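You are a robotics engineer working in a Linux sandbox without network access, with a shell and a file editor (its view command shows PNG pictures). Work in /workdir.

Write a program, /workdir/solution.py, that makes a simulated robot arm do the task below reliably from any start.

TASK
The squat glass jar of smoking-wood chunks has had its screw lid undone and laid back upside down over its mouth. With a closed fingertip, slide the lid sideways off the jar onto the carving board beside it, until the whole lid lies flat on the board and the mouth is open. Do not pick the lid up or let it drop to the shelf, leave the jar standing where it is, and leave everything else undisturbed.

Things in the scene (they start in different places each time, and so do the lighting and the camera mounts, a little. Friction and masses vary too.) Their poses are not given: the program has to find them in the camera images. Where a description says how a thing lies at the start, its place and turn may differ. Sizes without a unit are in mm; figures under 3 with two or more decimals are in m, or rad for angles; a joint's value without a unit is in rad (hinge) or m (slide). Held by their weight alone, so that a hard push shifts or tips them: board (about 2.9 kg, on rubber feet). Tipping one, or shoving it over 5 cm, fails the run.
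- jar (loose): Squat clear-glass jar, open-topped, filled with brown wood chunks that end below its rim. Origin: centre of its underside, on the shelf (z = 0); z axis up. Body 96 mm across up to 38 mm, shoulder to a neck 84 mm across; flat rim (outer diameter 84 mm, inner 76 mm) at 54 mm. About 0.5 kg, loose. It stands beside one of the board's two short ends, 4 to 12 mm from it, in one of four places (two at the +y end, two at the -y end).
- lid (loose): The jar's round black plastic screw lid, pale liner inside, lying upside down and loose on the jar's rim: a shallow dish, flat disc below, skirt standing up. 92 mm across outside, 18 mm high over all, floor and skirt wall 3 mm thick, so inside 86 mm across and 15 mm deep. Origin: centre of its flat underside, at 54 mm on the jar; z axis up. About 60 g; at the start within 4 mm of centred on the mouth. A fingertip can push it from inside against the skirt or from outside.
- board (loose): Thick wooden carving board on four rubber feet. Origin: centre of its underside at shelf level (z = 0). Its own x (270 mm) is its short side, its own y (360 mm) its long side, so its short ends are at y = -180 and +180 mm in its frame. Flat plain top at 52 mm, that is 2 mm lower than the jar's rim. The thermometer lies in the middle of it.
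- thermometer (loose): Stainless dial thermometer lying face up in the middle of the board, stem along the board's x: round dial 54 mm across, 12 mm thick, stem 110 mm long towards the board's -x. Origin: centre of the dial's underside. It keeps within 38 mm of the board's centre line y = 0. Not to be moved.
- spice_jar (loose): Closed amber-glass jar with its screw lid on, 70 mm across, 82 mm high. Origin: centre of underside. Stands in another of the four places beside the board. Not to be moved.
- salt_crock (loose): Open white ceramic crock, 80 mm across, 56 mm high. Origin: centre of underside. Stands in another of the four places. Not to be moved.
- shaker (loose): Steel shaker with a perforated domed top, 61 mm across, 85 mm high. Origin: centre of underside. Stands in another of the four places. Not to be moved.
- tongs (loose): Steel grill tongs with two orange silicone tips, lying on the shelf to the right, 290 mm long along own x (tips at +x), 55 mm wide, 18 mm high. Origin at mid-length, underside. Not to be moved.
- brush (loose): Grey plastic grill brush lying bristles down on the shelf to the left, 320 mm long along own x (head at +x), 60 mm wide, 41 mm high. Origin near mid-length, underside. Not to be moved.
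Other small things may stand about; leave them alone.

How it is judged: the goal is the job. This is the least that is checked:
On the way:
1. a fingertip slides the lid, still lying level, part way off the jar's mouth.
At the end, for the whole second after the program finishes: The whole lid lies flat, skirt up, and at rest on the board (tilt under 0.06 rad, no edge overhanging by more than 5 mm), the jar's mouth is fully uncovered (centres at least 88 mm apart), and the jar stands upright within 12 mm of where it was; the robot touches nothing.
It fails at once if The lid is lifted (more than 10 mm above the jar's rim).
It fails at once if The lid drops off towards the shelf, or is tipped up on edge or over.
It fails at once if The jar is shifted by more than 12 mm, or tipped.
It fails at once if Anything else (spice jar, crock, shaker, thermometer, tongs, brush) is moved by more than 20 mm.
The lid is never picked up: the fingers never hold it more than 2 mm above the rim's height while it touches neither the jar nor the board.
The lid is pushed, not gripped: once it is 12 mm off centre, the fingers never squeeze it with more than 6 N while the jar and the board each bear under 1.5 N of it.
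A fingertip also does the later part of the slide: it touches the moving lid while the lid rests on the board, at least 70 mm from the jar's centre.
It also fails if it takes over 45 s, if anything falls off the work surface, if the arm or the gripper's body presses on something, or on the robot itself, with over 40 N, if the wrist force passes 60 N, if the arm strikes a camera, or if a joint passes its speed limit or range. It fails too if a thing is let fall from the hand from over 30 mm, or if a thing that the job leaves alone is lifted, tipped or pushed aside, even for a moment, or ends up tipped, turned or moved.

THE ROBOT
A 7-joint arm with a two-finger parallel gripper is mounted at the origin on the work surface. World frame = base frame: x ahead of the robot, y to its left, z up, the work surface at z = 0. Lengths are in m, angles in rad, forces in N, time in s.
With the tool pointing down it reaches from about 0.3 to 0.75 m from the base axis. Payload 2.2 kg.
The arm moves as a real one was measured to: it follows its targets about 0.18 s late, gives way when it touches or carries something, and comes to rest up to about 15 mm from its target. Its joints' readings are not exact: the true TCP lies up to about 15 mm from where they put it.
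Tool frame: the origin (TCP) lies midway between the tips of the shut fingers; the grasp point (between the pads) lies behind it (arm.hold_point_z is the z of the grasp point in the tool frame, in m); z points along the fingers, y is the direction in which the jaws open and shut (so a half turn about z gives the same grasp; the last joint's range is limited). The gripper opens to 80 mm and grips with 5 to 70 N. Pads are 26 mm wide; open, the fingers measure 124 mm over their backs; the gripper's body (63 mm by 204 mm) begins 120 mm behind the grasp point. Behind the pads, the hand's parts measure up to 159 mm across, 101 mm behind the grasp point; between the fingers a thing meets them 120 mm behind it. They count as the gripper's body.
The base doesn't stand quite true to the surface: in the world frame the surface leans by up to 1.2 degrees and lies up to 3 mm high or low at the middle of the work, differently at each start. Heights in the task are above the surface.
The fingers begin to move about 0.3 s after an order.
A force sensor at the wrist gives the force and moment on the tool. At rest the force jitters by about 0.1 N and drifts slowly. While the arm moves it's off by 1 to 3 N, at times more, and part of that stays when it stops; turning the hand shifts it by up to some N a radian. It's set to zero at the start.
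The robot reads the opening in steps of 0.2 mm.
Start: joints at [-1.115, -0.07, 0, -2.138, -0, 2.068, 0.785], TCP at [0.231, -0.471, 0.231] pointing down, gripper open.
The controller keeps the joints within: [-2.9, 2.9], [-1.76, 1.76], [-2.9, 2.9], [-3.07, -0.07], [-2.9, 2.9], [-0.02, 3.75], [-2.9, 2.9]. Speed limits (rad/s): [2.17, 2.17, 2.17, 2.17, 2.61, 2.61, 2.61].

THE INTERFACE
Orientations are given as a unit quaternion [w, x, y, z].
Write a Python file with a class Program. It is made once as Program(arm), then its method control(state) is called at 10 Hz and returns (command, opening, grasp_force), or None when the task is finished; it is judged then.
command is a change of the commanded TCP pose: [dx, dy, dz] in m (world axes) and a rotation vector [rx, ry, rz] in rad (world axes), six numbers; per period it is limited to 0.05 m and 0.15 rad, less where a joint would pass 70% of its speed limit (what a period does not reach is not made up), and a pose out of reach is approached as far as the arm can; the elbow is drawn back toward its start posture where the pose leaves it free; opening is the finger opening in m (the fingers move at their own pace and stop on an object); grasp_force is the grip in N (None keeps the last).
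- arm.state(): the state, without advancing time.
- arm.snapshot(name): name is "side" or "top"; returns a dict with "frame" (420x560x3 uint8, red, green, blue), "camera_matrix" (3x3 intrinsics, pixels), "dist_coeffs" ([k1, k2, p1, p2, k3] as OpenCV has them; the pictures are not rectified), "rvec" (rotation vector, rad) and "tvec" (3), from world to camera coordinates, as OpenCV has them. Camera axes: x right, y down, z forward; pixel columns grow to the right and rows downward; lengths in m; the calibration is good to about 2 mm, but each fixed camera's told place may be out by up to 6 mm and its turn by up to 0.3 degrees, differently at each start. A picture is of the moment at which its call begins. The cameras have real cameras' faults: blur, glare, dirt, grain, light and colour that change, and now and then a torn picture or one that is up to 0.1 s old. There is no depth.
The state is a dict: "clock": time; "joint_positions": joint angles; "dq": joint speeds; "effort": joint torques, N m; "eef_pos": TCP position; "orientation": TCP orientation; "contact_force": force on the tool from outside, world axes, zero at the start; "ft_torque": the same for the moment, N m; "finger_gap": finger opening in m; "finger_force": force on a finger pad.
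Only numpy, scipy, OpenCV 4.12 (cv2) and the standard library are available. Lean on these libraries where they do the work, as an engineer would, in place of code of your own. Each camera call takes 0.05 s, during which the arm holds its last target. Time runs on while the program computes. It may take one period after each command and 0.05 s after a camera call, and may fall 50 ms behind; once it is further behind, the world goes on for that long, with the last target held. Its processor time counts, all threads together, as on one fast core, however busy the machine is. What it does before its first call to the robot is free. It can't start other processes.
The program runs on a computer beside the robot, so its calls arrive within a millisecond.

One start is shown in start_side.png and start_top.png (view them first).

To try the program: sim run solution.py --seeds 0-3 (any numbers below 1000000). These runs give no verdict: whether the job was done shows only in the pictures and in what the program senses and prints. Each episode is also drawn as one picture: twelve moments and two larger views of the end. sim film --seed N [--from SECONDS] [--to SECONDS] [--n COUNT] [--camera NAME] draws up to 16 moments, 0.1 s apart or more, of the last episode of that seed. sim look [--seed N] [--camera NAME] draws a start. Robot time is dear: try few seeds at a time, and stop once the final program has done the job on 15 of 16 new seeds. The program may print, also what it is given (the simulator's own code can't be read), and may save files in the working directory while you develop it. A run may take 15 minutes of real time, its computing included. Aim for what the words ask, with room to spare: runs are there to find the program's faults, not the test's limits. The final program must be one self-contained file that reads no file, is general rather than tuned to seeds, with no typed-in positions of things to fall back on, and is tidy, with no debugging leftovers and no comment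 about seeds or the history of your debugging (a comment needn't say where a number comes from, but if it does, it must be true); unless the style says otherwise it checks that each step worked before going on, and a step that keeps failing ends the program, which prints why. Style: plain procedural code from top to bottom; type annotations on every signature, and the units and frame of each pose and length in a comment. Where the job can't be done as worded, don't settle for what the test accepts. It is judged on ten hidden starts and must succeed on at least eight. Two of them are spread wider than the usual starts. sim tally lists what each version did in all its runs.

View /workdir/start_side.png

View /workdir/start_top.png

```bash
cd /workdir; ls -la; sim --help; sim run --help; sim look --help; sim film --help; nproc; python3 -c "import cv2, scipy, numpy; print(cv2.__version__, scipy.__version__, numpy.__version__)"
```

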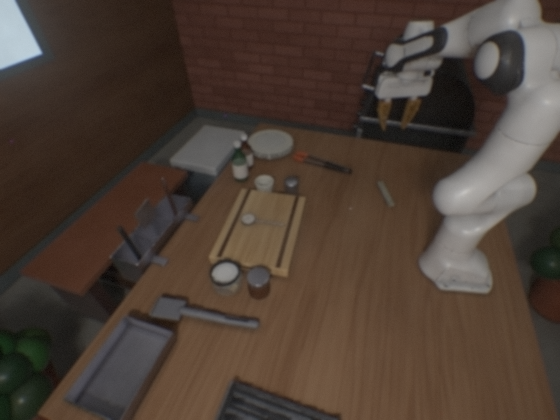

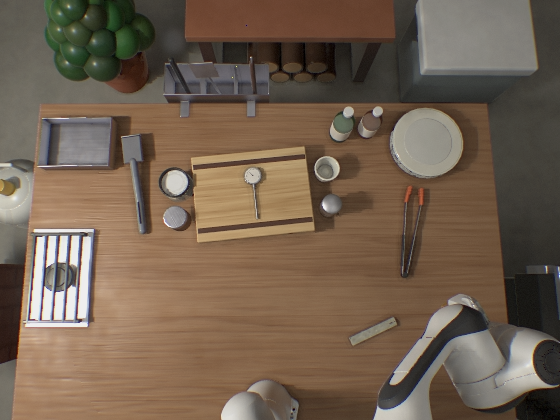

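```text
total 576
drwxr-xr-x  3 agent agent   4096 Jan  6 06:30 .
drwxr-xr-x 23 root  root    4096 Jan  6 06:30 ..
drwxr-xr-x  2 agent agent   4096 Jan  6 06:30 pics
-rw-r--r--  1 agent agent 272963 Jan  1  1970 start_side.png
-rw-r--r--  1 agent agent 301061 Jan  1  1970 start_top.png
usage: sim [-h] {run,look,film,tally} ...

positional arguments:
  {run,look,film,tally}

options:
  -h, --help            show this help message and exit
usage: sim run [-h] [--seeds SEEDS] [--film] program

positional arguments:
  program

options:
  -h, --help     show this help message and exit
  --seeds SEEDS
  --film
usage: sim look [-h] [--seed SEED] [--camera CAMERA]

options:
  -h, --help       show this help message and exit
  --seed SEED
  --camera CAMERA
usage: sim film [-h] [--seed SEED] [--from START] [--to STOP] [--n N]
                [--camera CAMERA]

options:
  -h, --help       show this help message and exit
  --seed SEED
  --from START
  --to STOP
  --n N
  --camera CAMERA
4
4.12.0 1.16.1 2.3.5
```

```bash
cd /workdir; for s in 0 1 2 3; do sim look --seed $s; done; ls pics; python3 -c "
import cv2
a=cv2.imread('start_top.png')[110:290,120:380];b=cv2.imread('start_side.png')[150:330,130:390]
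cv2.imwrite('z.png',cv2.resize(cv2.vconcat([a,b]),None,fx=4,fy=4,interpolation=cv2.INTER_CUBIC))"
```

View /workdir/z.png

```text
picture: /workdir/pics/look_1.png
picture: /workdir/pics/look_2.png
picture: /workdir/pics/look_3.png
picture: /workdir/pics/look_4.png
look_1.png
look_2.png
look_3.png
look_4.png
```

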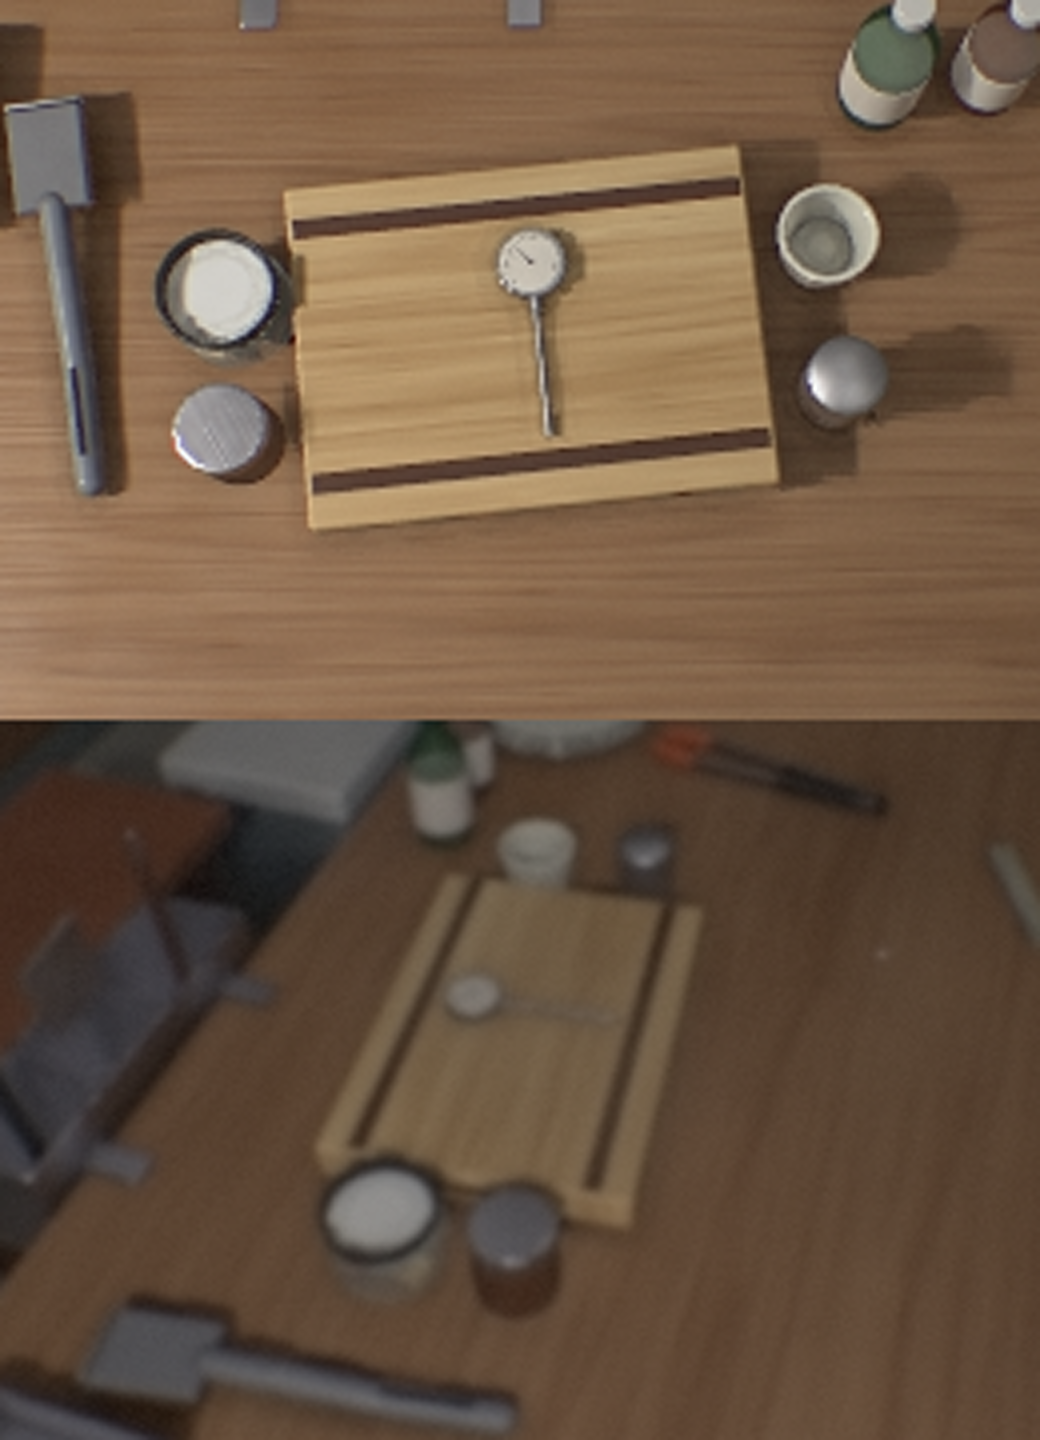

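```bash
cd /workdir; python3 -c "
import cv2
ims=[cv2.imread(f'pics/look_{i}.png') for i in range(1,5)]
print([i.shape for i in ims])
cv2.imwrite('z.png',cv2.vconcat(ims))"
```

View /workdir/z.png

```text
[(420, 560, 3), (420, 560, 3), (420, 560, 3), (420, 560, 3)]
```

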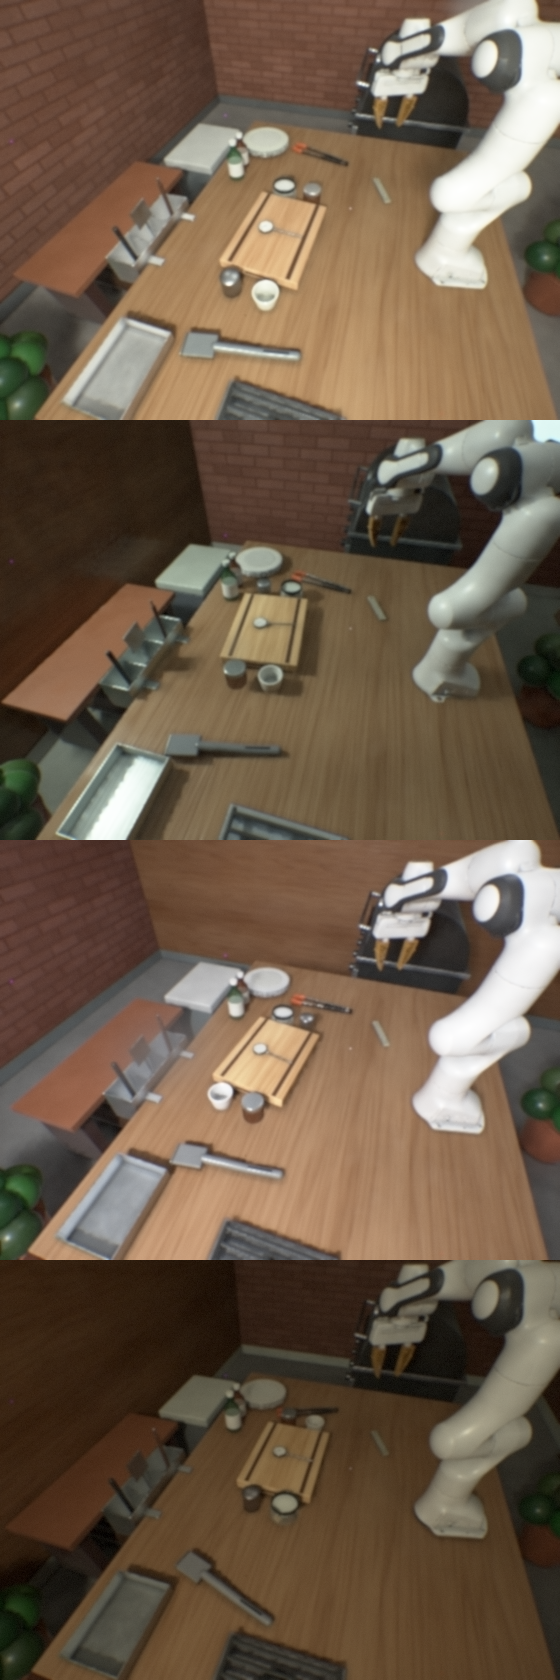

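```bash
cd /workdir; mkdir -p data; cat > grab.py <<'E'
import pickle, os, numpy as np
class Program:
    def __init__(s, arm):
        s.arm=arm
    def control(s, st):
        d={n:[s.arm.snapshot(n) for _ in range(3)] for n in ("top","side")}
        d['state']=st
        k=len([f for f in os.listdir('data') if f.startswith('g')])
        pickle.dump(d,open(f'data/g{k}.pkl','wb'))
        if k==0: print(st, s.arm.hold_point_z, [a for a in dir(s.arm) if a[0]!='_'])
        import cv2
        for n in ("top","side"):
            c=d[n][0]; R=cv2.Rodrigues(np.array(c['rvec']))[0]
            print(k,n,(-R.T@np.array(c['tvec'])).round(3),R[2].round(3),np.array(c['camera_matrix']).round(1).ravel()[[0,2,4,5]],np.round(c['dist_coeffs'],3))
        return None
E
time sim run grab.py --seeds 0-5; ls data pics; sim tally
```

```text
seed 0: ran (1.6 s)
  peaks (forces smoothed over 0.04 s; joint_speed as a share of its limit): {'wrist_N': 0.1, 'joint_speed': 0.0}
  printed:
    2 top [ 0.39  -0.066  1.267] [ 0.139  0.012 -0.99 ] [403.4 281.8 403.3 209.2] [ 0.008 -0.05  -0.    -0.     0.033]
    2 side [0.319 0.737 0.881] [ 0.208 -0.679 -0.704] [307.8 283.6 307.8 205.7] [0. 0. 0. 0. 0.]
seed 1: ran (1.6 s)
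  peaks (forces smoothed over 0.04 s; joint_speed as a share of its limit): {'wrist_N': 0.08, 'joint_speed': 0.0}
  printed:
    {'clock': 0.0, 'joint_positions': array([-1.11499973e+00, -7.14302814e-02,  3.81278336e-07, -2.13744187e+00,
            6.77374104e-07,  2.06777562e+00,  7.84998902e-01]), 'dq': array([-0.00148132,  0.0003185 ,  0.00229808,  0.00110259,  0.00130528,
            0.00109105,  0.00089456]), 'effort': array([  0.42597853, -27.24853367,   0.38067751,  22.48824218,
             0.58581263,   2.35560105,   0.12586059]), 'eef_pos': array([ 0.23125299, -0.47172804,  0.23204198]), 'orientation': array([ 4.66402016e-04,  8.48580475e-01, -5.29065592e-01,  7.48608633e-04]), 'contact_force': array([0., 0., 0.]), 'ft_torque': array([ 0.00558947, -0.01278844,  0.00378359]), 'finger_force': 0.0, 'finger_gap': 0.080595} -0.0189 ['IKError', 'hold_point_z', 'snapshot', 'state']
    0 top [ 0.41  -0.029  1.248] [ 0.127 -0.024 -0.992] [403.4 281.8 403.3 209.2] [ 0.008 -0.05  -0.    -0.     0.033]
    0 side [0.35  0.745 0.868] [ 0.172 -0.696 -0.697] [307.8 283.6 307.8 205.7] [0. 0. 0. 0. 0.]
seed 2: ran (1.6 s)
  peaks (forces smoothed over 0.04 s; joint_speed as a share of its limit): {'wrist_N': 0.13, 'joint_speed': 0.0}
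  printed:
    3 top [ 0.383 -0.077  1.246] [ 0.141  0.043 -0.989] [403.4 281.8 403.3 209.2] [ 0.008 -0.05  -0.    -0.     0.033]
    3 side [0.317 0.743 0.883] [ 0.212 -0.681 -0.701] [307.8 283.6 307.8 205.7] [0. 0. 0. 0. 0.]
seed 3: ran (1.6 s)
  peaks (forces smoothed over 0.04 s; joint_speed as a share of its limit): {'wrist_N': 0.14, 'joint_speed': 0.0}
  printed:
    1 top [ 0.391 -0.07   1.274] [ 0.12   0.011 -0.993] [403.4 281.8 403.3 209.2] [ 0.008 -0.05  -0.    -0.     0.033]
    1 side [0.319 0.752 0.86 ] [ 0.202 -0.679 -0.705] [307.8 283.6 307.8 205.7] [0. 0. 0. 0. 0.]
seed 4: ran (1.6 s)
  peaks (forces smoothed over 0.04 s; joint_speed as a share of its limit): {'wrist_N': 0.08, 'joint_speed': 0.0}
  printed:
    5 top [ 0.421 -0.056  1.274] [ 0.127 -0.003 -0.992] [403.4 281.8 403.3 209.2] [ 0.008 -0.05  -0.    -0.     0.033]
    5 side [0.322 0.758 0.866] [ 0.216 -0.687 -0.694] [307.8 283.6 307.8 205.7] [0. 0. 0. 0. 0.]
seed 5: ran (1.6 s)
  peaks (forces smoothed over 0.04 s; joint_speed as a share of its limit): {'wrist_N': 0.11, 'joint_speed': 0.0}
  printed:
    4 top [ 0.393 -0.074  1.276] [ 0.13   0.011 -0.991] [403.4 281.8 403.3 209.2] [ 0.008 -0.05  -0.    -0.     0.033]
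    4 side [0.325 0.728 0.896] [ 0.192 -0.67  -0.718] [307.8 283.6 307.8 205.7] [0. 0. 0. 0. 0.]
6 run
data:
g0.pkl
g1.pkl
g2.pkl
g3.pkl
g4.pkl
g5.pkl

pics:
look_1.png
look_2.png
look_3.png
look_4.png
version 1, grab.py: 6 runs, on seeds 0-5; peak wrist force 0 N, highest fall 0 mm, largest shift of a thing to be left alone 0 mm
The program as it stands hasn't run.

real	0m10.876s
user	0m0.026s
sys	0m0.004s
```

```bash
cd /workdir; cat > util.py <<'E'
import cv2, numpy as np, pickle
def proj(c,P):
    return cv2.projectPoints(np.asarray(P,float).reshape(-1,3),np.array(c['rvec'],float),np.array(c['tvec'],float),np.array(c['camera_matrix'],float),np.array(c['dist_coeffs'],float))[0].reshape(-1,2)
def rect(c,z,x0=.3,x1=.85,y0=-.42,y1=.42,s=.0015):
    X,Y=np.meshgrid(np.arange(x1,x0,-s),np.arange(y1,y0,-s),indexing='ij')
    uv=proj(c,np.stack([X,Y,np.full_like(X,z)],-1)).reshape(*X.shape,2).astype(np.float32)
    return cv2.remap(c['frame'],uv,None,cv2.INTER_CUBIC)
E
python3 -c "
from util import *
rows=[]
for k in range(6):
    d=pickle.load(open(f'data/g{k}.pkl','rb'))
    rows.append(cv2.hconcat([rect(d['top'][0],.052),rect(d['side'][0],.052)]))
cv2.imwrite('z.png',cv2.vconcat(rows[:3])[...,::-1]);cv2.imwrite('z2.png',cv2.vconcat(rows[3:])[...,::-1])"
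```

View /workdir/z.png

View /workdir/z2.png

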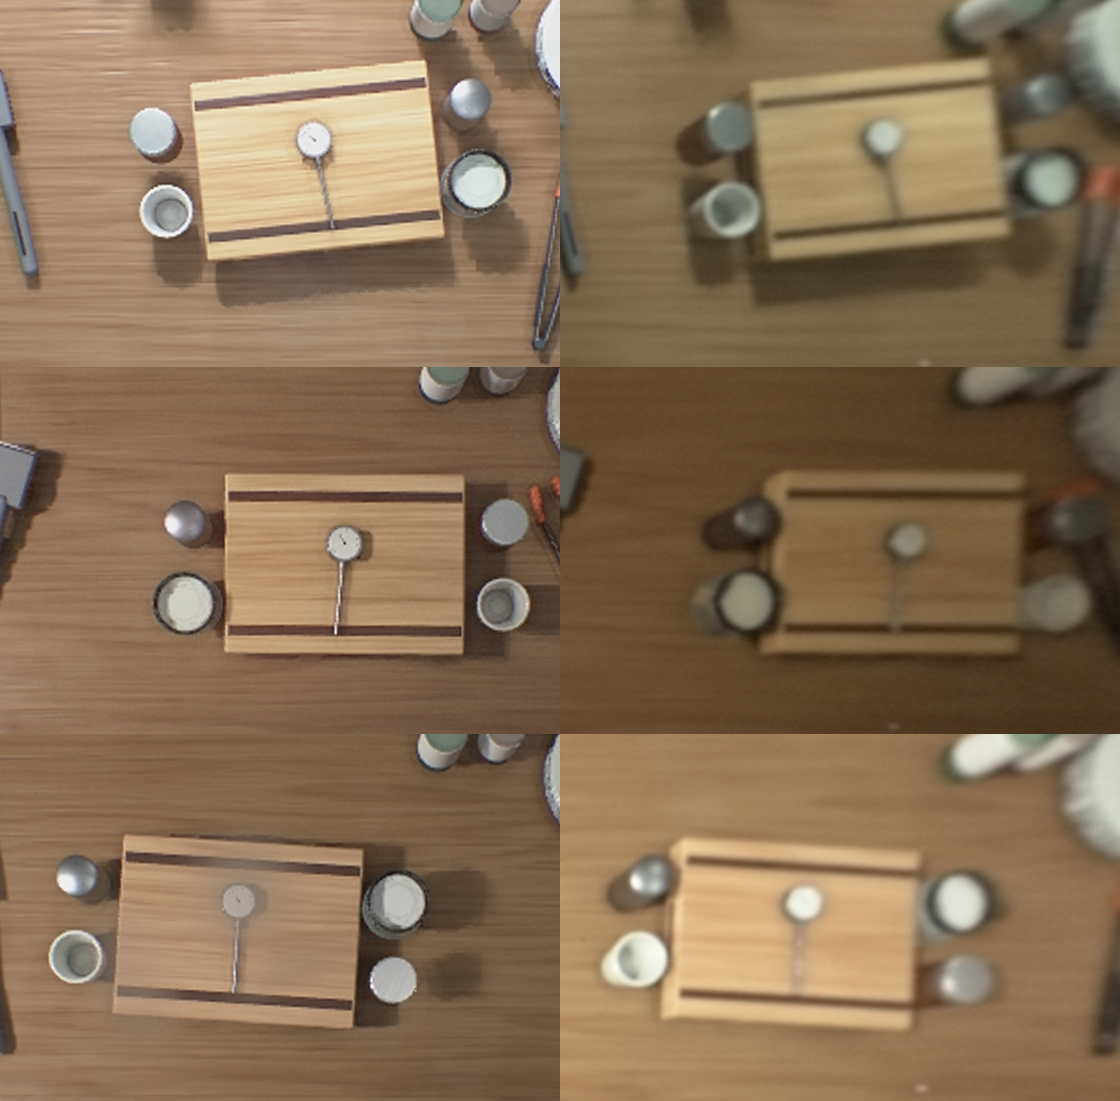

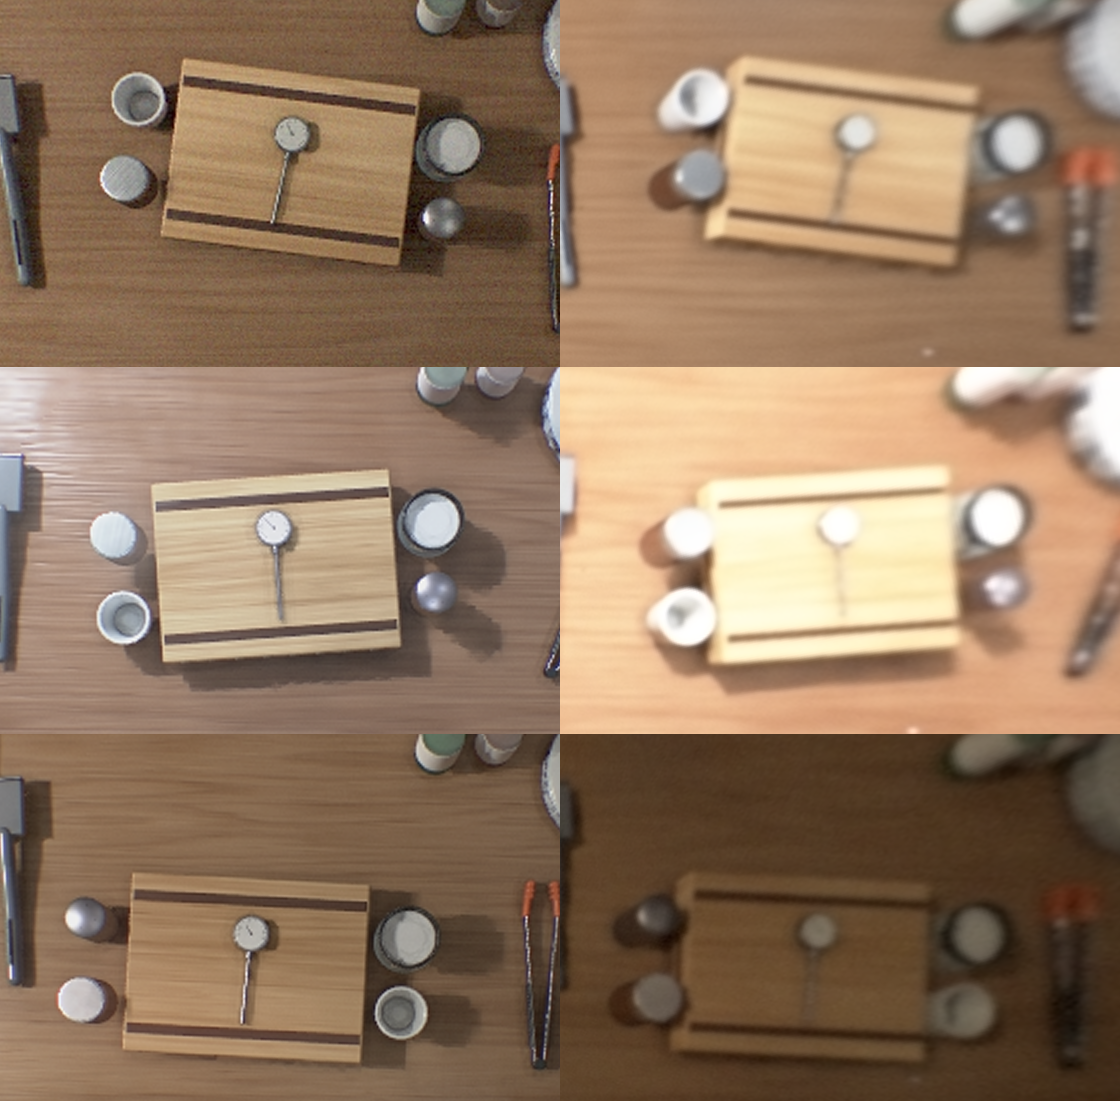

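```bash
cd /workdir; python3 -c "
from util import *
L=[(478,181),(187,603-367),(397,903-734),(450,147),(432,521-367),(408,938-734)]
t=[];b=[]
for k in range(6):
    d=pickle.load(open(f'data/g{k}.pkl','rb'))
    x=.85-L[k][1]*.0015;y=.42-L[k][0]*.0015
    print(x,y)
    for n,l in (('top',t),('side',b)):
        c=dict(d[n][0]);c['frame']=np.mean([f['frame'] for f in d[n]],0).astype(np.uint8)
        l.append(rect(c,.057,x-.075,x+.075,y-.075,y+.075,.0004)[:370,:370])
cv2.imwrite('z.png',cv2.vconcat([cv2.hconcat(t[:3]),cv2.hconcat(b[:3]),cv2.hconcat(t[3:]),cv2.hconcat(b[3:])])[...,::-1])"
```

View /workdir/z.png

```text
0.5785 -0.297
0.496 0.13949999999999996
0.5965 -0.17550000000000004
0.6295 -0.25500000000000006
0.619 -0.22800000000000004
0.544 -0.192
```

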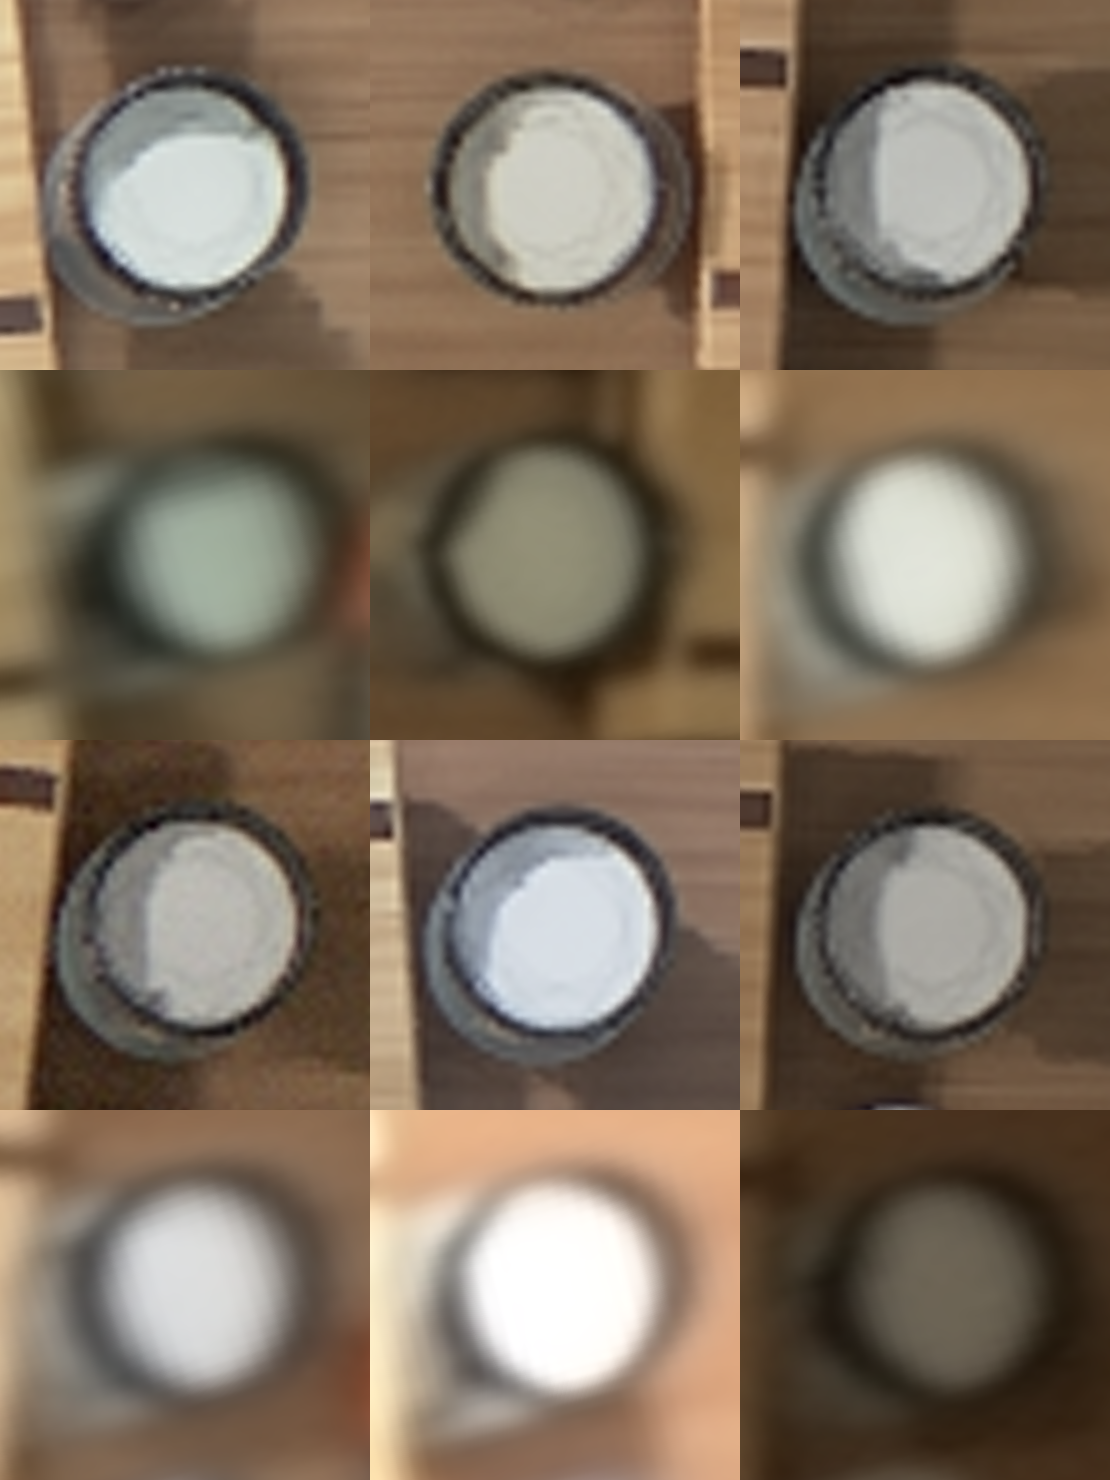

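```bash
cd /workdir; cat > perc.py <<'E'
import cv2, numpy as np
from scipy.optimize import minimize
BOARD_TOP=.052
def axes(yaw):
    return np.array([[np.cos(yaw),-np.sin(yaw)],[np.sin(yaw),np.cos(yaw)]])
def plan_view(shot, centre, yaw, z, half, step):
    n=2*np.round(np.asarray(half)/step).astype(int)+1
    rot=cv2.Rodrigues(np.asarray(shot["rvec"],float))[0]
    plane=np.zeros((3,3)); plane[:2,:2]=axes(yaw)*step
    plane[:,2]=[*(centre-axes(yaw)@(n//2*step)),z]
    h=rot@plane; h[:,2]+=np.ravel(shot["tvec"])
    maps=cv2.initUndistortRectifyMap(np.asarray(shot["camera_matrix"],float),np.asarray(shot["dist_coeffs"],float),np.linalg.inv(h),np.eye(3),(int(n[0]),int(n[1])),cv2.CV_32FC1)
    return cv2.remap(shot["frame"],*maps,cv2.INTER_LINEAR,borderMode=cv2.BORDER_REPLICATE)
def grid(half,step):
    n=np.round(np.asarray(half)/step).astype(int)
    return np.meshgrid(np.arange(-n[0],n[0]+1)*step,np.arange(-n[1],n[1]+1)*step)
def peak(score,step):
    score=np.nan_to_num(score,nan=-1,posinf=-1,neginf=-1)
    _,best,_,at=cv2.minMaxLoc(score)
    return (np.array(at)-np.array(score.shape[::-1])//2)*step,best
def detail(im,step):
    g=np.log(im[...,:2].astype(np.float32).mean(2)+10)
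    return cv2.GaussianBlur(g,None,.003/step)-cv2.GaussianBlur(g,None,.012/step)
def board_model(step):
    x,y=np.abs(grid((.155,.2),step))
    def box(d): return np.clip(d/step+.5,0,1)
    m=100+70*box(.135-x)*box(.18-y)-110*box(.0075-abs(x-.101))*box(.176-y)
    return detail(np.dstack([m]*3),step)
def match_board(shot,centre,yaw,reach,step,model):
    v=detail(plan_view(shot,centre,yaw,BOARD_TOP,np.array([.155,.2])+reach,step),step)
    off,s=peak(cv2.matchTemplate(v,model,cv2.TM_CCOEFF_NORMED),step)
    return s,centre+axes(yaw)@off,yaw
def find_board(shot):
    m=board_model(.005)
    s,c,yaw=max((match_board(shot,np.array([.55,0]),a,.25,.005,m) for a in np.radians(np.arange(-45,46,3))),key=lambda r:r[0])
    m=board_model(.001)
    return max((match_board(shot,c,yaw+a,.008,.001,m) for a in np.radians(np.arange(-2,2.1,.5))),key=lambda r:r[0])
def eye(shot):
    return -cv2.Rodrigues(np.asarray(shot["rvec"],float))[0].T@np.ravel(shot["tvec"])
def match_lid(shot,guess,yaw,z,reach,blur):
    step=.001
    e=eye(shot); lean=axes(yaw).T@(guess-e[:2])/(e[2]-z)
    x,y=grid((.066,.066),step)
    def rad(h): return np.hypot(x-lean[0]*h,y-lean[1]*h)
    outer=np.min([rad(h) for h in np.linspace(-.003,.015,7)],0)
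    m=np.where(outer<.046,0.,.45)
    m[(rad(0)<.042)&(rad(.015)<.043)]=1
    m=cv2.GaussianBlur(m.astype(np.float32),None,blur/step)
    mask=((outer<.054)&(rad(.007)>.028)).astype(np.float32)
    v=plan_view(shot,guess,yaw,z,np.array([.066,.066])+reach,step).astype(np.float32)
    v=np.sqrt(v.mean(2))
    off,s=peak(cv2.matchTemplate(v,m,cv2.TM_CCOEFF_NORMED,mask=mask),step)
    return s,guess+axes(yaw)@off
E
cat > t1.py <<'E'
from perc import *
import pickle,time
ims=[]
for k in range(6):
    d=pickle.load(open(f'data/g{k}.pkl','rb'))
    t=time.process_time()
    s,c,yaw=find_board(d['top'][0])
    print(k,round(s,2),c.round(4),np.degrees(yaw).round(1),round(time.process_time()-t,2))
    ims.append(plan_view(d['top'][0],c,yaw,.052,(.155,.2),.001))
    for sx in(-1,1):
      for sy in (-1,1):
        g=c+axes(yaw)@[sx*.06,sy*.236]
        a,p=match_lid(d['top'][0],g,yaw,.057,np.array([.04,.018]),.0015)
        b,q=match_lid(d['side'][0],p,yaw,.057,np.array([.02,.025]),.004)
        print('   ',round(a,2),round(b,2),(axes(yaw).T@(p-c)*1e3).round(),((q-p)*1e3).round())
m=np.mean(ims,0).astype(np.uint8)
print(m[100:140].mean((0,2)).round()[10:75],m[100:140].mean((0,2)).round()[-75:-10]); print(m[:40,50:58].mean((1,2)).round(),m[:40,90:130].mean((1,2)).round(),m[-40:,90:130].mean((1,2)).round())
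E
python3 t1.py
```

```text
0 0.87 [ 0.61  -0.054] 6.0 0.17
    0.87 0.81 [ -58. -237.] [-0. -5.]
    0.79 0.6 [-53. 231.] [1. 3.]
    0.45 0.5 [  63. -250.] [-8.  5.]
    0.51 0.32 [ 70. 244.] [  3. -17.]
1 0.88 [ 0.556 -0.096] -0.5 0.16
    0.85 0.28 [ -61. -237.] [ 3. 12.]
    0.89 0.86 [-63. 236.] [1. 8.]
    0.61 0.35 [  60. -242.] [ 8. 11.]
    0.35 0.16 [ 76. 238.] [ 7. 25.]
2 0.84 [0.5553 0.0638] -3.5 0.16
    0.61 0.61 [ -62. -242.] [1. 2.]
    0.76 0.59 [-55. 237.] [-5.  6.]
    0.85 0.88 [  57. -237.] [-4.  8.]
    0.41 0.4 [ 79. 248.] [-2.  2.]
3 0.86 [ 0.6076 -0.0161] -7.0 0.16
    0.37 0.41 [ -66. -242.] [22. 15.]
    0.55 0.43 [-51. 245.] [-0. -9.]
    0.87 0.82 [  52. -238.] [1. 8.]
    0.62 0.36 [ 63. 237.] [1. 9.]
4 0.87 [0.5527 0.0061] 3.5 0.15
    0.42 0.32 [ -48. -245.] [-21.  14.]
    0.73 0.42 [-65. 231.] [1. 7.]
    0.89 0.79 [  51. -237.] [3. 5.]
    0.53 0.39 [ 62. 243.] [  2. -18.]
5 0.82 [0.5007 0.0527] -3.0 0.16
    0.85 0.3 [ -56. -236.] [2. 1.]
    0.54 0.64 [-61. 246.] [  3. -17.]
    0.84 0.87 [  56. -243.] [3. 1.]
    0.34 0.24 [ 79. 244.] [ 6. 13.]
[ 81.  79.  77.  75.  72.  70.  69.  70.  74.  83.  96. 110. 124. 135.
 144. 150. 152. 152. 151. 150. 151. 152. 153. 154. 154. 153. 152. 151.
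 151. 151. 151. 152. 154. 157. 157. 152. 141. 122. 100.  81.  71.  70.
  71.  73.  73.  73.  73.  73.  72.  72.  75.  82.  96. 118. 139. 152.
 155. 155. 154. 153. 151. 150. 149. 148. 148.] [152. 153. 154. 155. 155. 155. 155. 155. 154. 148. 137. 119.  99.  84.
  76.  75.  76.  76.  76.  77.  77.  77.  77.  77.  80.  88. 102. 123.
 144. 158. 163. 163. 162. 161. 161. 160. 160. 161. 161. 161. 161. 161.
 160. 160. 160. 159. 160. 160. 161. 160. 158. 152. 138. 122. 108. 100.
  98.  98.  99. 100. 101. 102. 103. 104. 106.]
[ 64.  64.  63.  62.  62.  61.  61.  60.  59.  58.  57.  57.  56.  56.
  55.  55.  56.  57.  63.  75.  93. 106. 113. 108.  97.  82.  72.  67.
  67.  68.  69.  69.  70.  69.  69.  69.  69.  69.  69.  69.] [ 78.  69.  62.  56.  54.  54.  54.  54.  55.  56.  56.  56.  55.  54.
  54.  53.  54.  56.  62.  72.  89. 107. 123. 134. 141. 145. 145. 145.
 145. 145. 145. 145. 145. 145. 145. 145. 145. 145. 145. 145.] [159. 159. 159. 159. 159. 158. 158. 157. 156. 155. 154. 154. 154. 154.
 154. 149. 141. 129. 115. 102.  93.  88.  87.  88.  88.  89.  89.  89.
  89.  90.  90.  92.  96. 102. 107. 111. 115. 119. 121. 121.]
```

```bash
cd /workdir; sed -i 's/abs(x-.101)/abs(x-.100)/' perc.py; cat >> perc.py <<'E'
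def lid_score(shot,p,blur):
    step=.001;z=.057
    e=eye(shot); lean=(p-e[:2])/(e[2]-z)
    x,y=grid((.066,.066),step)
    def rad(h): return np.hypot(x-lean[0]*h,y-lean[1]*h)
    outer=np.min([rad(h) for h in np.linspace(-.003,.015,7)],0)
    liner=np.maximum(rad(0)+.001,rad(.015))
    v=np.log(plan_view(shot,p,0,z,(.066,.066),step)[...,0].astype(np.float32)+5)
    ring=np.median(v[(outer<.0455)&(liner>.044)]); out=np.median(v[(outer>.05)&(outer<.056)]); inn=np.median(v[liner<.025]);inn2=np.median(v[(liner>.03)&(liner<.038)])
    return np.round([out-ring,inn-ring,inn-inn2],2)
E
sed -i "s/print('   ',round(a,2),round(b,2),/print('   ',round(a,2),round(b,2),lid_score(d['top'][0],p,0),lid_score(d['side'][0],q,0),/" t1.py; python3 t1.py | head -30
for s in $(seq 100 129); do sim look --seed $s --camera top; done | tail -1
```

```text
0 0.89 [ 0.61  -0.054] 6.0 0.18
    0.87 0.81 [0.4  1.03 0.05] [0.2  0.72 0.14] [ -58. -237.] [-0. -5.]
    0.79 0.6 [ 0.13  0.12 -0.32] [-0.22 -0.04 -0.29] [-53. 231.] [1. 3.]
    0.45 0.5 [-0.07  0.07 -0.11] [0.11 0.23 0.05] [  63. -250.] [-8.  5.]
    0.51 0.32 [0.01 0.13 0.04] [0.2  0.07 0.  ] [ 70. 244.] [  3. -17.]
1 0.88 [ 0.556 -0.096] -0.5 0.16
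    0.85 0.28 [ 0.04  0.38 -0.34] [-0.17  0.36  0.07] [ -61. -237.] [ 3. 12.]
    0.89 0.86 [0.57 0.97 0.05] [0.34 0.83 0.09] [-63. 236.] [1. 8.]
    0.61 0.35 [0.01 0.58 0.06] [0.17 0.21 0.07] [  60. -242.] [ 8. 11.]
    0.35 0.16 [ 0.   -0.12 -0.12] [ 0.04  0.   -0.05] [ 76. 238.] [ 7. 25.]
2 0.83 [0.5553 0.0638] -3.5 0.16
    0.61 0.61 [-0.08  0.62  0.18] [0.09 0.2  0.02] [ -62. -242.] [1. 2.]
    0.76 0.59 [ 0.05 -0.15 -0.27] [-0.02  0.21 -0.07] [-55. 237.] [-5.  6.]
    0.85 0.88 [0.23 1.05 0.05] [0.25 0.75 0.08] [  57. -237.] [-4.  8.]
    0.41 0.4 [ 0.01 -0.17 -0.19] [ 0.09 -0.03 -0.13] [ 79. 248.] [-2.  2.]
3 0.86 [ 0.6076 -0.0161] -7.0 0.16
    0.37 0.41 [0.03 0.43 0.31] [0.   0.26 0.15] [ -66. -242.] [22. 15.]
    0.55 0.43 [0.03 0.23 0.1 ] [ 0.09  0.15 -0.01] [-51. 245.] [-0. -9.]
    0.87 0.82 [0.25 1.05 0.09] [0.2  0.72 0.1 ] [  52. -238.] [1. 8.]
    0.62 0.36 [ 0.04 -0.17 -0.27] [-0.15  0.08 -0.06] [ 63. 237.] [1. 9.]
4 0.88 [0.5527 0.0061] 3.5 0.16
    0.42 0.32 [-0.01  0.31  0.14] [0.02 0.21 0.08] [ -48. -245.] [-21.  14.]
    0.73 0.42 [ 0.06 -0.11 -0.31] [-0.14 -0.04 -0.14] [-65. 231.] [1. 7.]
    0.89 0.79 [0.26 1.08 0.05] [0.23 0.45 0.  ] [  51. -237.] [3. 5.]
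    0.53 0.39 [0.02 0.22 0.1 ] [0.08 0.11 0.  ] [ 62. 243.] [  2. -18.]
5 0.84 [0.5007 0.0527] -3.0 0.16
    0.85 0.3 [ 0.07  0.36 -0.39] [-0.2   0.32  0.07] [ -56. -236.] [2. 1.]
    0.54 0.64 [0.03 0.34 0.13] [0.21 0.39 0.05] [-61. 246.] [  3. -17.]
    0.84 0.87 [0.22 0.99 0.05] [0.27 0.76 0.11] [  56. -243.] [3. 1.]
    0.34 0.24 [ 0.01 -0.1  -0.12] [ 0.08  0.04 -0.02] [ 79. 244.] [ 6. 13.]
picture: /workdir/pics/look_34.png
```

```bash
cd /workdir; sed -i 's/mask=((outer<.054)&(rad(.007)>.028))/mask=((outer<.054))/; s/v=np.sqrt(v.mean(2))/v=np.log(v.mean(2)+10)/' perc.py; python3 t1.py | head -30 | cut -c1-16 | paste - - - - -
cat > t2.py <<'E'
from perc import *
import pickle,time
d=pickle.load(open(f'data/g2.pkl','rb'))['top'][0]
ims=[]
for k in range(5,35):
    sh=dict(d); sh['frame']=cv2.imread(f'pics/look_{k}.png')[...,::-1].copy()
    s,c,yaw=find_board(sh)
    r=[]
    for sx in(-1,1):
      for sy in (-1,1):
        g=c+axes(yaw)@[sx*.06,sy*.236]
        r.append(match_lid(sh,g,yaw,.057,np.array([.04,.018]),.0015))
    r.sort(key=lambda a:-a[0])
    print(k,round(s,2),c.round(3),np.degrees(yaw).round(1),[round(a[0],2) for a in r],(axes(yaw).T@(r[0][1]-c)*1e3).round())
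    im=plan_view(sh,c,yaw,.052,(.18,.33),.002)
    p=axes(yaw).T@(r[0][1]-c)/.002+[90,165]
    cv2.circle(im,tuple(p.round().astype(int)),3,(255,0,0),-1); cv2.rectangle(im,(90-67,165-90),(90+67,165+90),(0,0,255),1)
    ims.append(im)
cv2.imwrite('z.png',cv2.vconcat([cv2.hconcat(ims[i:i+10]) for i in (0,10,20)])[...,::-1])
E
python3 t2.py
```

View /workdir/z.png

```text
0 0.89 [ 0.61  -	    0.91 0.91 [0	    0.71 0.49 [ 	    0.51 0.68 [-	    0.65 0.49 [0
1 0.88 [ 0.556 -	    0.82 0.57 [ 	    0.92 0.91 [0	    0.74 0.61 [0	    0.36 0.26 [0
2 0.83 [0.5553 0	    0.73 0.78 [-	    0.5 0.61 [ 0	    0.89 0.94 [0	    0.41 0.46 [ 
3 0.86 [ 0.6076 	    0.51 0.67 [0	    0.68 0.62 [0	    0.9 0.92 [0.	    0.47 0.39 [ 
4 0.88 [0.5527 0	    0.56 0.51 [0	    0.6 0.43 [ 0	    0.92 0.87 [0	    0.69 0.56 [0
5 0.84 [0.5007 0	    0.82 0.61 [ 	    0.69 0.79 [0	    0.89 0.93 [0	    0.37 0.32 [0
5 0.74 [0.456 0.105] 4.0 [0.91, 0.72, 0.48, 0.42] [  53. -247.]
6 0.85 [0.498 0.065] 6.0 [0.92, 0.71, 0.5, 0.42] [  58. -238.]
7 0.8 [0.489 0.035] -4.0 [0.93, 0.82, 0.71, 0.39] [ 64. 237.]
8 0.87 [ 0.625 -0.002] 8.5 [0.9, 0.73, 0.51, 0.36] [ -54. -237.]
9 0.84 [0.523 0.03 ] -6.5 [0.93, 0.78, 0.71, 0.37] [ -54. -241.]
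10 0.88 [ 0.551 -0.061] 8.0 [0.9, 0.81, 0.69, 0.39] [  60. -234.]
11 0.85 [0.536 0.138] 0.0 [0.94, 0.77, 0.61, 0.46] [ -62. -243.]
12 0.86 [ 0.537 -0.046] 3.5 [0.9, 0.72, 0.53, 0.53] [-63. 232.]
13 0.89 [ 0.573 -0.017] 0.5 [0.92, 0.81, 0.75, 0.46] [ -57. -241.]
14 0.88 [ 0.541 -0.008] -1.0 [0.94, 0.75, 0.7, 0.5] [-55. 236.]
15 0.85 [0.637 0.031] -1.0 [0.95, 0.81, 0.66, 0.42] [-66. 236.]
16 0.84 [ 0.543 -0.074] 5.5 [0.89, 0.82, 0.56, 0.44] [-58. 230.]
17 0.75 [0.546 0.059] -4.0 [0.9, 0.72, 0.39, 0.36] [  62. -244.]
18 0.8 [0.438 0.095] -1.5 [0.92, 0.72, 0.53, 0.5] [-60. 229.]
19 0.89 [ 0.469 -0.067] -1.5 [0.9, 0.77, 0.63, 0.52] [ 61. 231.]
20 0.85 [ 0.514 -0.037] 7.0 [0.9, 0.69, 0.48, 0.42] [ -64. -240.]
21 0.84 [ 0.552 -0.047] 8.5 [0.94, 0.78, 0.76, 0.36] [-65. 236.]
22 0.8 [0.596 0.088] -8.0 [0.89, 0.69, 0.46, 0.43] [ -56. -240.]
23 0.83 [ 0.432 -0.007] -5.5 [0.92, 0.78, 0.62, 0.47] [ 59. 236.]
24 0.87 [ 0.559 -0.042] -5.0 [0.92, 0.74, 0.67, 0.41] [ -54. -239.]
25 0.83 [ 0.605 -0.028] 3.5 [0.93, 0.75, 0.72, 0.44] [ 57. 234.]
26 0.85 [0.606 0.008] -4.0 [0.91, 0.67, 0.43, 0.37] [  58. -239.]
27 0.79 [0.533 0.05 ] 0.0 [0.92, 0.71, 0.51, 0.37] [  54. -244.]
28 0.81 [ 0.42  -0.034] -5.0 [0.93, 0.7, 0.58, 0.51] [-61. 236.]
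29 0.88 [ 0.495 -0.111] 0.5 [0.94, 0.78, 0.71, 0.4] [-61. 236.]
30 0.9 [ 0.489 -0.098] -8.0 [0.9, 0.66, 0.58, 0.49] [ -56. -235.]
31 0.79 [ 0.466 -0.123] -7.0 [0.92, 0.79, 0.69, 0.54] [ 62. 235.]
32 0.92 [ 0.524 -0.109] 8.5 [0.94, 0.75, 0.65, 0.45] [  55. -239.]
33 0.8 [ 0.555 -0.019] 9.5 [0.9, 0.82, 0.73, 0.41] [-55. 233.]
34 0.8 [0.625 0.111] 0.5 [0.89, 0.72, 0.48, 0.47] [-55. 231.]
```

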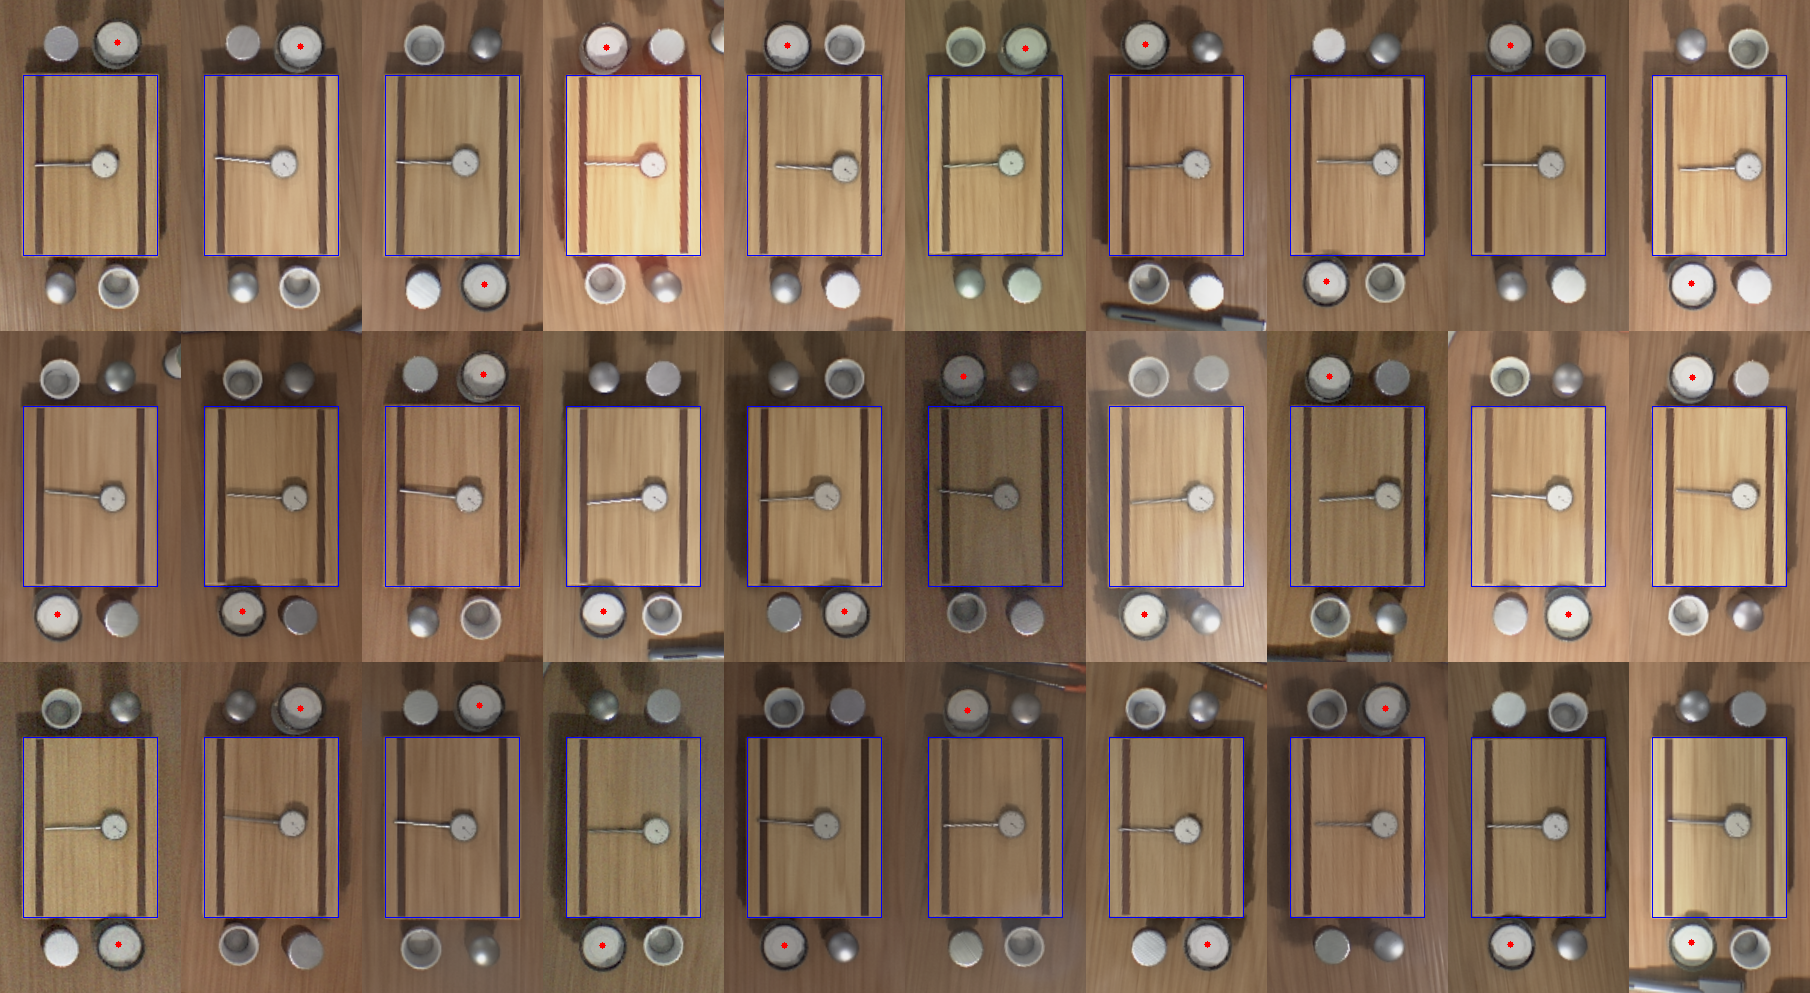

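```bash
cd /workdir; mkdir -p logs; cat perc.py > exp1.py; cat >> exp1.py <<'E'
import pickle
from scipy.spatial.transform import Rotation as Rot
LOG=[];SH=[]
class H: pass
def quat(st): return Rot.from_quat(st['orientation'],scalar_first=True)
def tick(h,ref,gain,tag):
    st=h.arm.state()
    h.trim+=gain*(h.hist[-2]-st['eef_pos'])
    h.hist.append(ref.copy())
    d=np.clip(ref+h.trim-h.sent,-.03,.03); h.sent=h.sent+d
    r=(h.want*h.rsent.inv()).as_rotvec(); r*=min(1,.08/(np.linalg.norm(r)+1e-9)); h.rsent=Rot.from_rotvec(r)*h.rsent
    LOG.append(dict(st,ref=ref.copy(),sent=h.sent.copy(),tag=tag,rerr=(h.want*quat(st).inv()).as_rotvec()))
    yield np.r_[d,r],0.,20.
def move(h,goal,speed,gain,settle,tag):
    a=h.hist[-1]; n=max(2,int(np.linalg.norm(goal-a)/speed*10*1.5))
    for i in range(1,n+1):
        s=i/n; yield from tick(h,a+(goal-a)*s*s*(3-2*s),gain,tag)
    for i in range(settle): yield from tick(h,goal,.25 if i>2 else gain,tag+'_s')
def touch(h,tag):
    f0=h.arm.state()['contact_force'][2]; p=h.hist[-1].copy()
    for i in range(45):
        p[2]-=.0015
        yield from tick(h,p,np.array([.2,.2,0]),tag)
        st=h.arm.state()
        if st['contact_force'][2]-f0>5: break
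    print(tag,st['clock'],st['eef_pos'],st['contact_force'])
    snap(h,tag)
    return st['eef_pos'].copy()
def snap(h,tag): SH.append((tag,h.arm.state(),h.arm.snapshot('side'),h.arm.snapshot('top')))
def run(arm):
    h=H();h.arm=arm;st=arm.state();h.sent=st['eef_pos'].copy();h.hist=[h.sent.copy()]*3;h.trim=np.zeros(3);h.rsent=quat(st)
    snap(h,'start');top=SH[0][3]
    s,c,yaw=find_board(top)
    sc,lid=max((match_lid(top,c+axes(yaw)@[sx*.06,sy*.236],yaw,.057,np.array([.04,.018]),.0015) for sx in(-1,1) for sy in(-1,1)),key=lambda r:r[0])
    l=axes(yaw).T@(lid-c); sg=np.sign(l[1]); goal=c+axes(yaw)@[l[0],sg*.115]; u=axes(yaw)@[0,-sg]
    print(c,yaw,lid,goal)
    h.want=Rot.from_euler('z',yaw)*Rot.from_euler('x',np.pi)
    yield from move(h,np.r_[goal,.17],.25,0,0,'go')
    yield from move(h,np.r_[goal,.085],.12,0,10,'down')
    b=yield from touch(h,'tb')
    yield from move(h,np.r_[goal,.11],.1,0,0,'up')
    yield from move(h,np.r_[lid,.11],.15,0,0,'over')
    yield from move(h,np.r_[lid,b[2]+.028],.1,0,10,'over2')
    f=yield from touch(h,'tl')
    yield from move(h,np.r_[lid,f[2]+.007],.05,0,10,'lift')
    snap(h,'lift')
    end=goal+u*.03
    for i in range(1,41):
        s=i/40
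        yield from tick(h,np.r_[lid+(end-lid)*s,f[2]+.007+s*(b[2]+.003-f[2])],.2,'drag')
        if i%8==0: snap(h,'drag')
    yield from move(h,h.hist[-1],.05,.2,5,'hold');snap(h,'hold')
    yield from move(h,h.hist[-1]-np.r_[u*.02,0],.05,.2,3,'back')
    yield from move(h,h.hist[-1]+[0,0,.12],.15,0,0,'up')
    yield from move(h,np.array([.33,-.35,.25]),.25,0,3,'away');snap(h,'end')
    print(match_lid(SH[-1][3],goal,yaw,.055,np.array([.04,.04]),.0015),goal)
    pickle.dump((LOG,SH,(c,yaw,lid,goal)),open('logs/e_%d.pkl'%(lid[0]*1e4),'wb'))
class Program:
    def __init__(s,arm): s.g=run(arm)
    def control(s,st): return next(s.g,None)
E
sim run exp1.py --seeds 2-3; ls logs
```

```text
seed 2: ran (27.44 s, 0.14 s of it while the program computed)
  peaks (forces smoothed over 0.04 s; joint_speed as a share of its limit): {'wrist_N': 6.76, 'joint_speed': 0.23}
  printed:
    [ 0.60763348 -0.01609506] -0.12217304763960307 [ 0.63024098 -0.25865825] [ 0.64523091 -0.13657507]
    tb 8.2417 [ 0.64540293 -0.13646609  0.05471351] [-1.75257882  0.60162568  5.3081232 ]
    tl 14.4417 [ 0.63035977 -0.2584729   0.0579715 ] [-1.36802618  0.97522751  5.79235667]
    (0.8341522216796875, array([ 0.64620586, -0.1286347 ])) [ 0.64523091 -0.13657507]
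seed 3: ran (27.44 s, 0.14 s of it while the program computed)
  peaks (forces smoothed over 0.04 s; joint_speed as a share of its limit): {'wrist_N': 7.85, 'joint_speed': 0.24}
  printed:
    [ 0.55599124 -0.09600869] -0.008726646259971648 [0.4950531 0.1405321] [0.49399719 0.0195367 ]
    tb 8.3417 [0.49423592 0.01951123 0.05169829] [-2.53039375 -0.22296076  5.6721823 ]
    tl 14.3417 [0.49565895 0.14063674 0.05723288] [-2.23281802 -0.30080536  5.25158826]
    (0.8344512581825256, array([0.49002352, 0.0225715 ])) [0.49399719 0.0195367 ]
seed 2 drawn, picture: /workdir/pics/film_8_2.png
seed 3 drawn, picture: /workdir/pics/film_8_3.png
2 run
e_4950.pkl
e_6302.pkl
```

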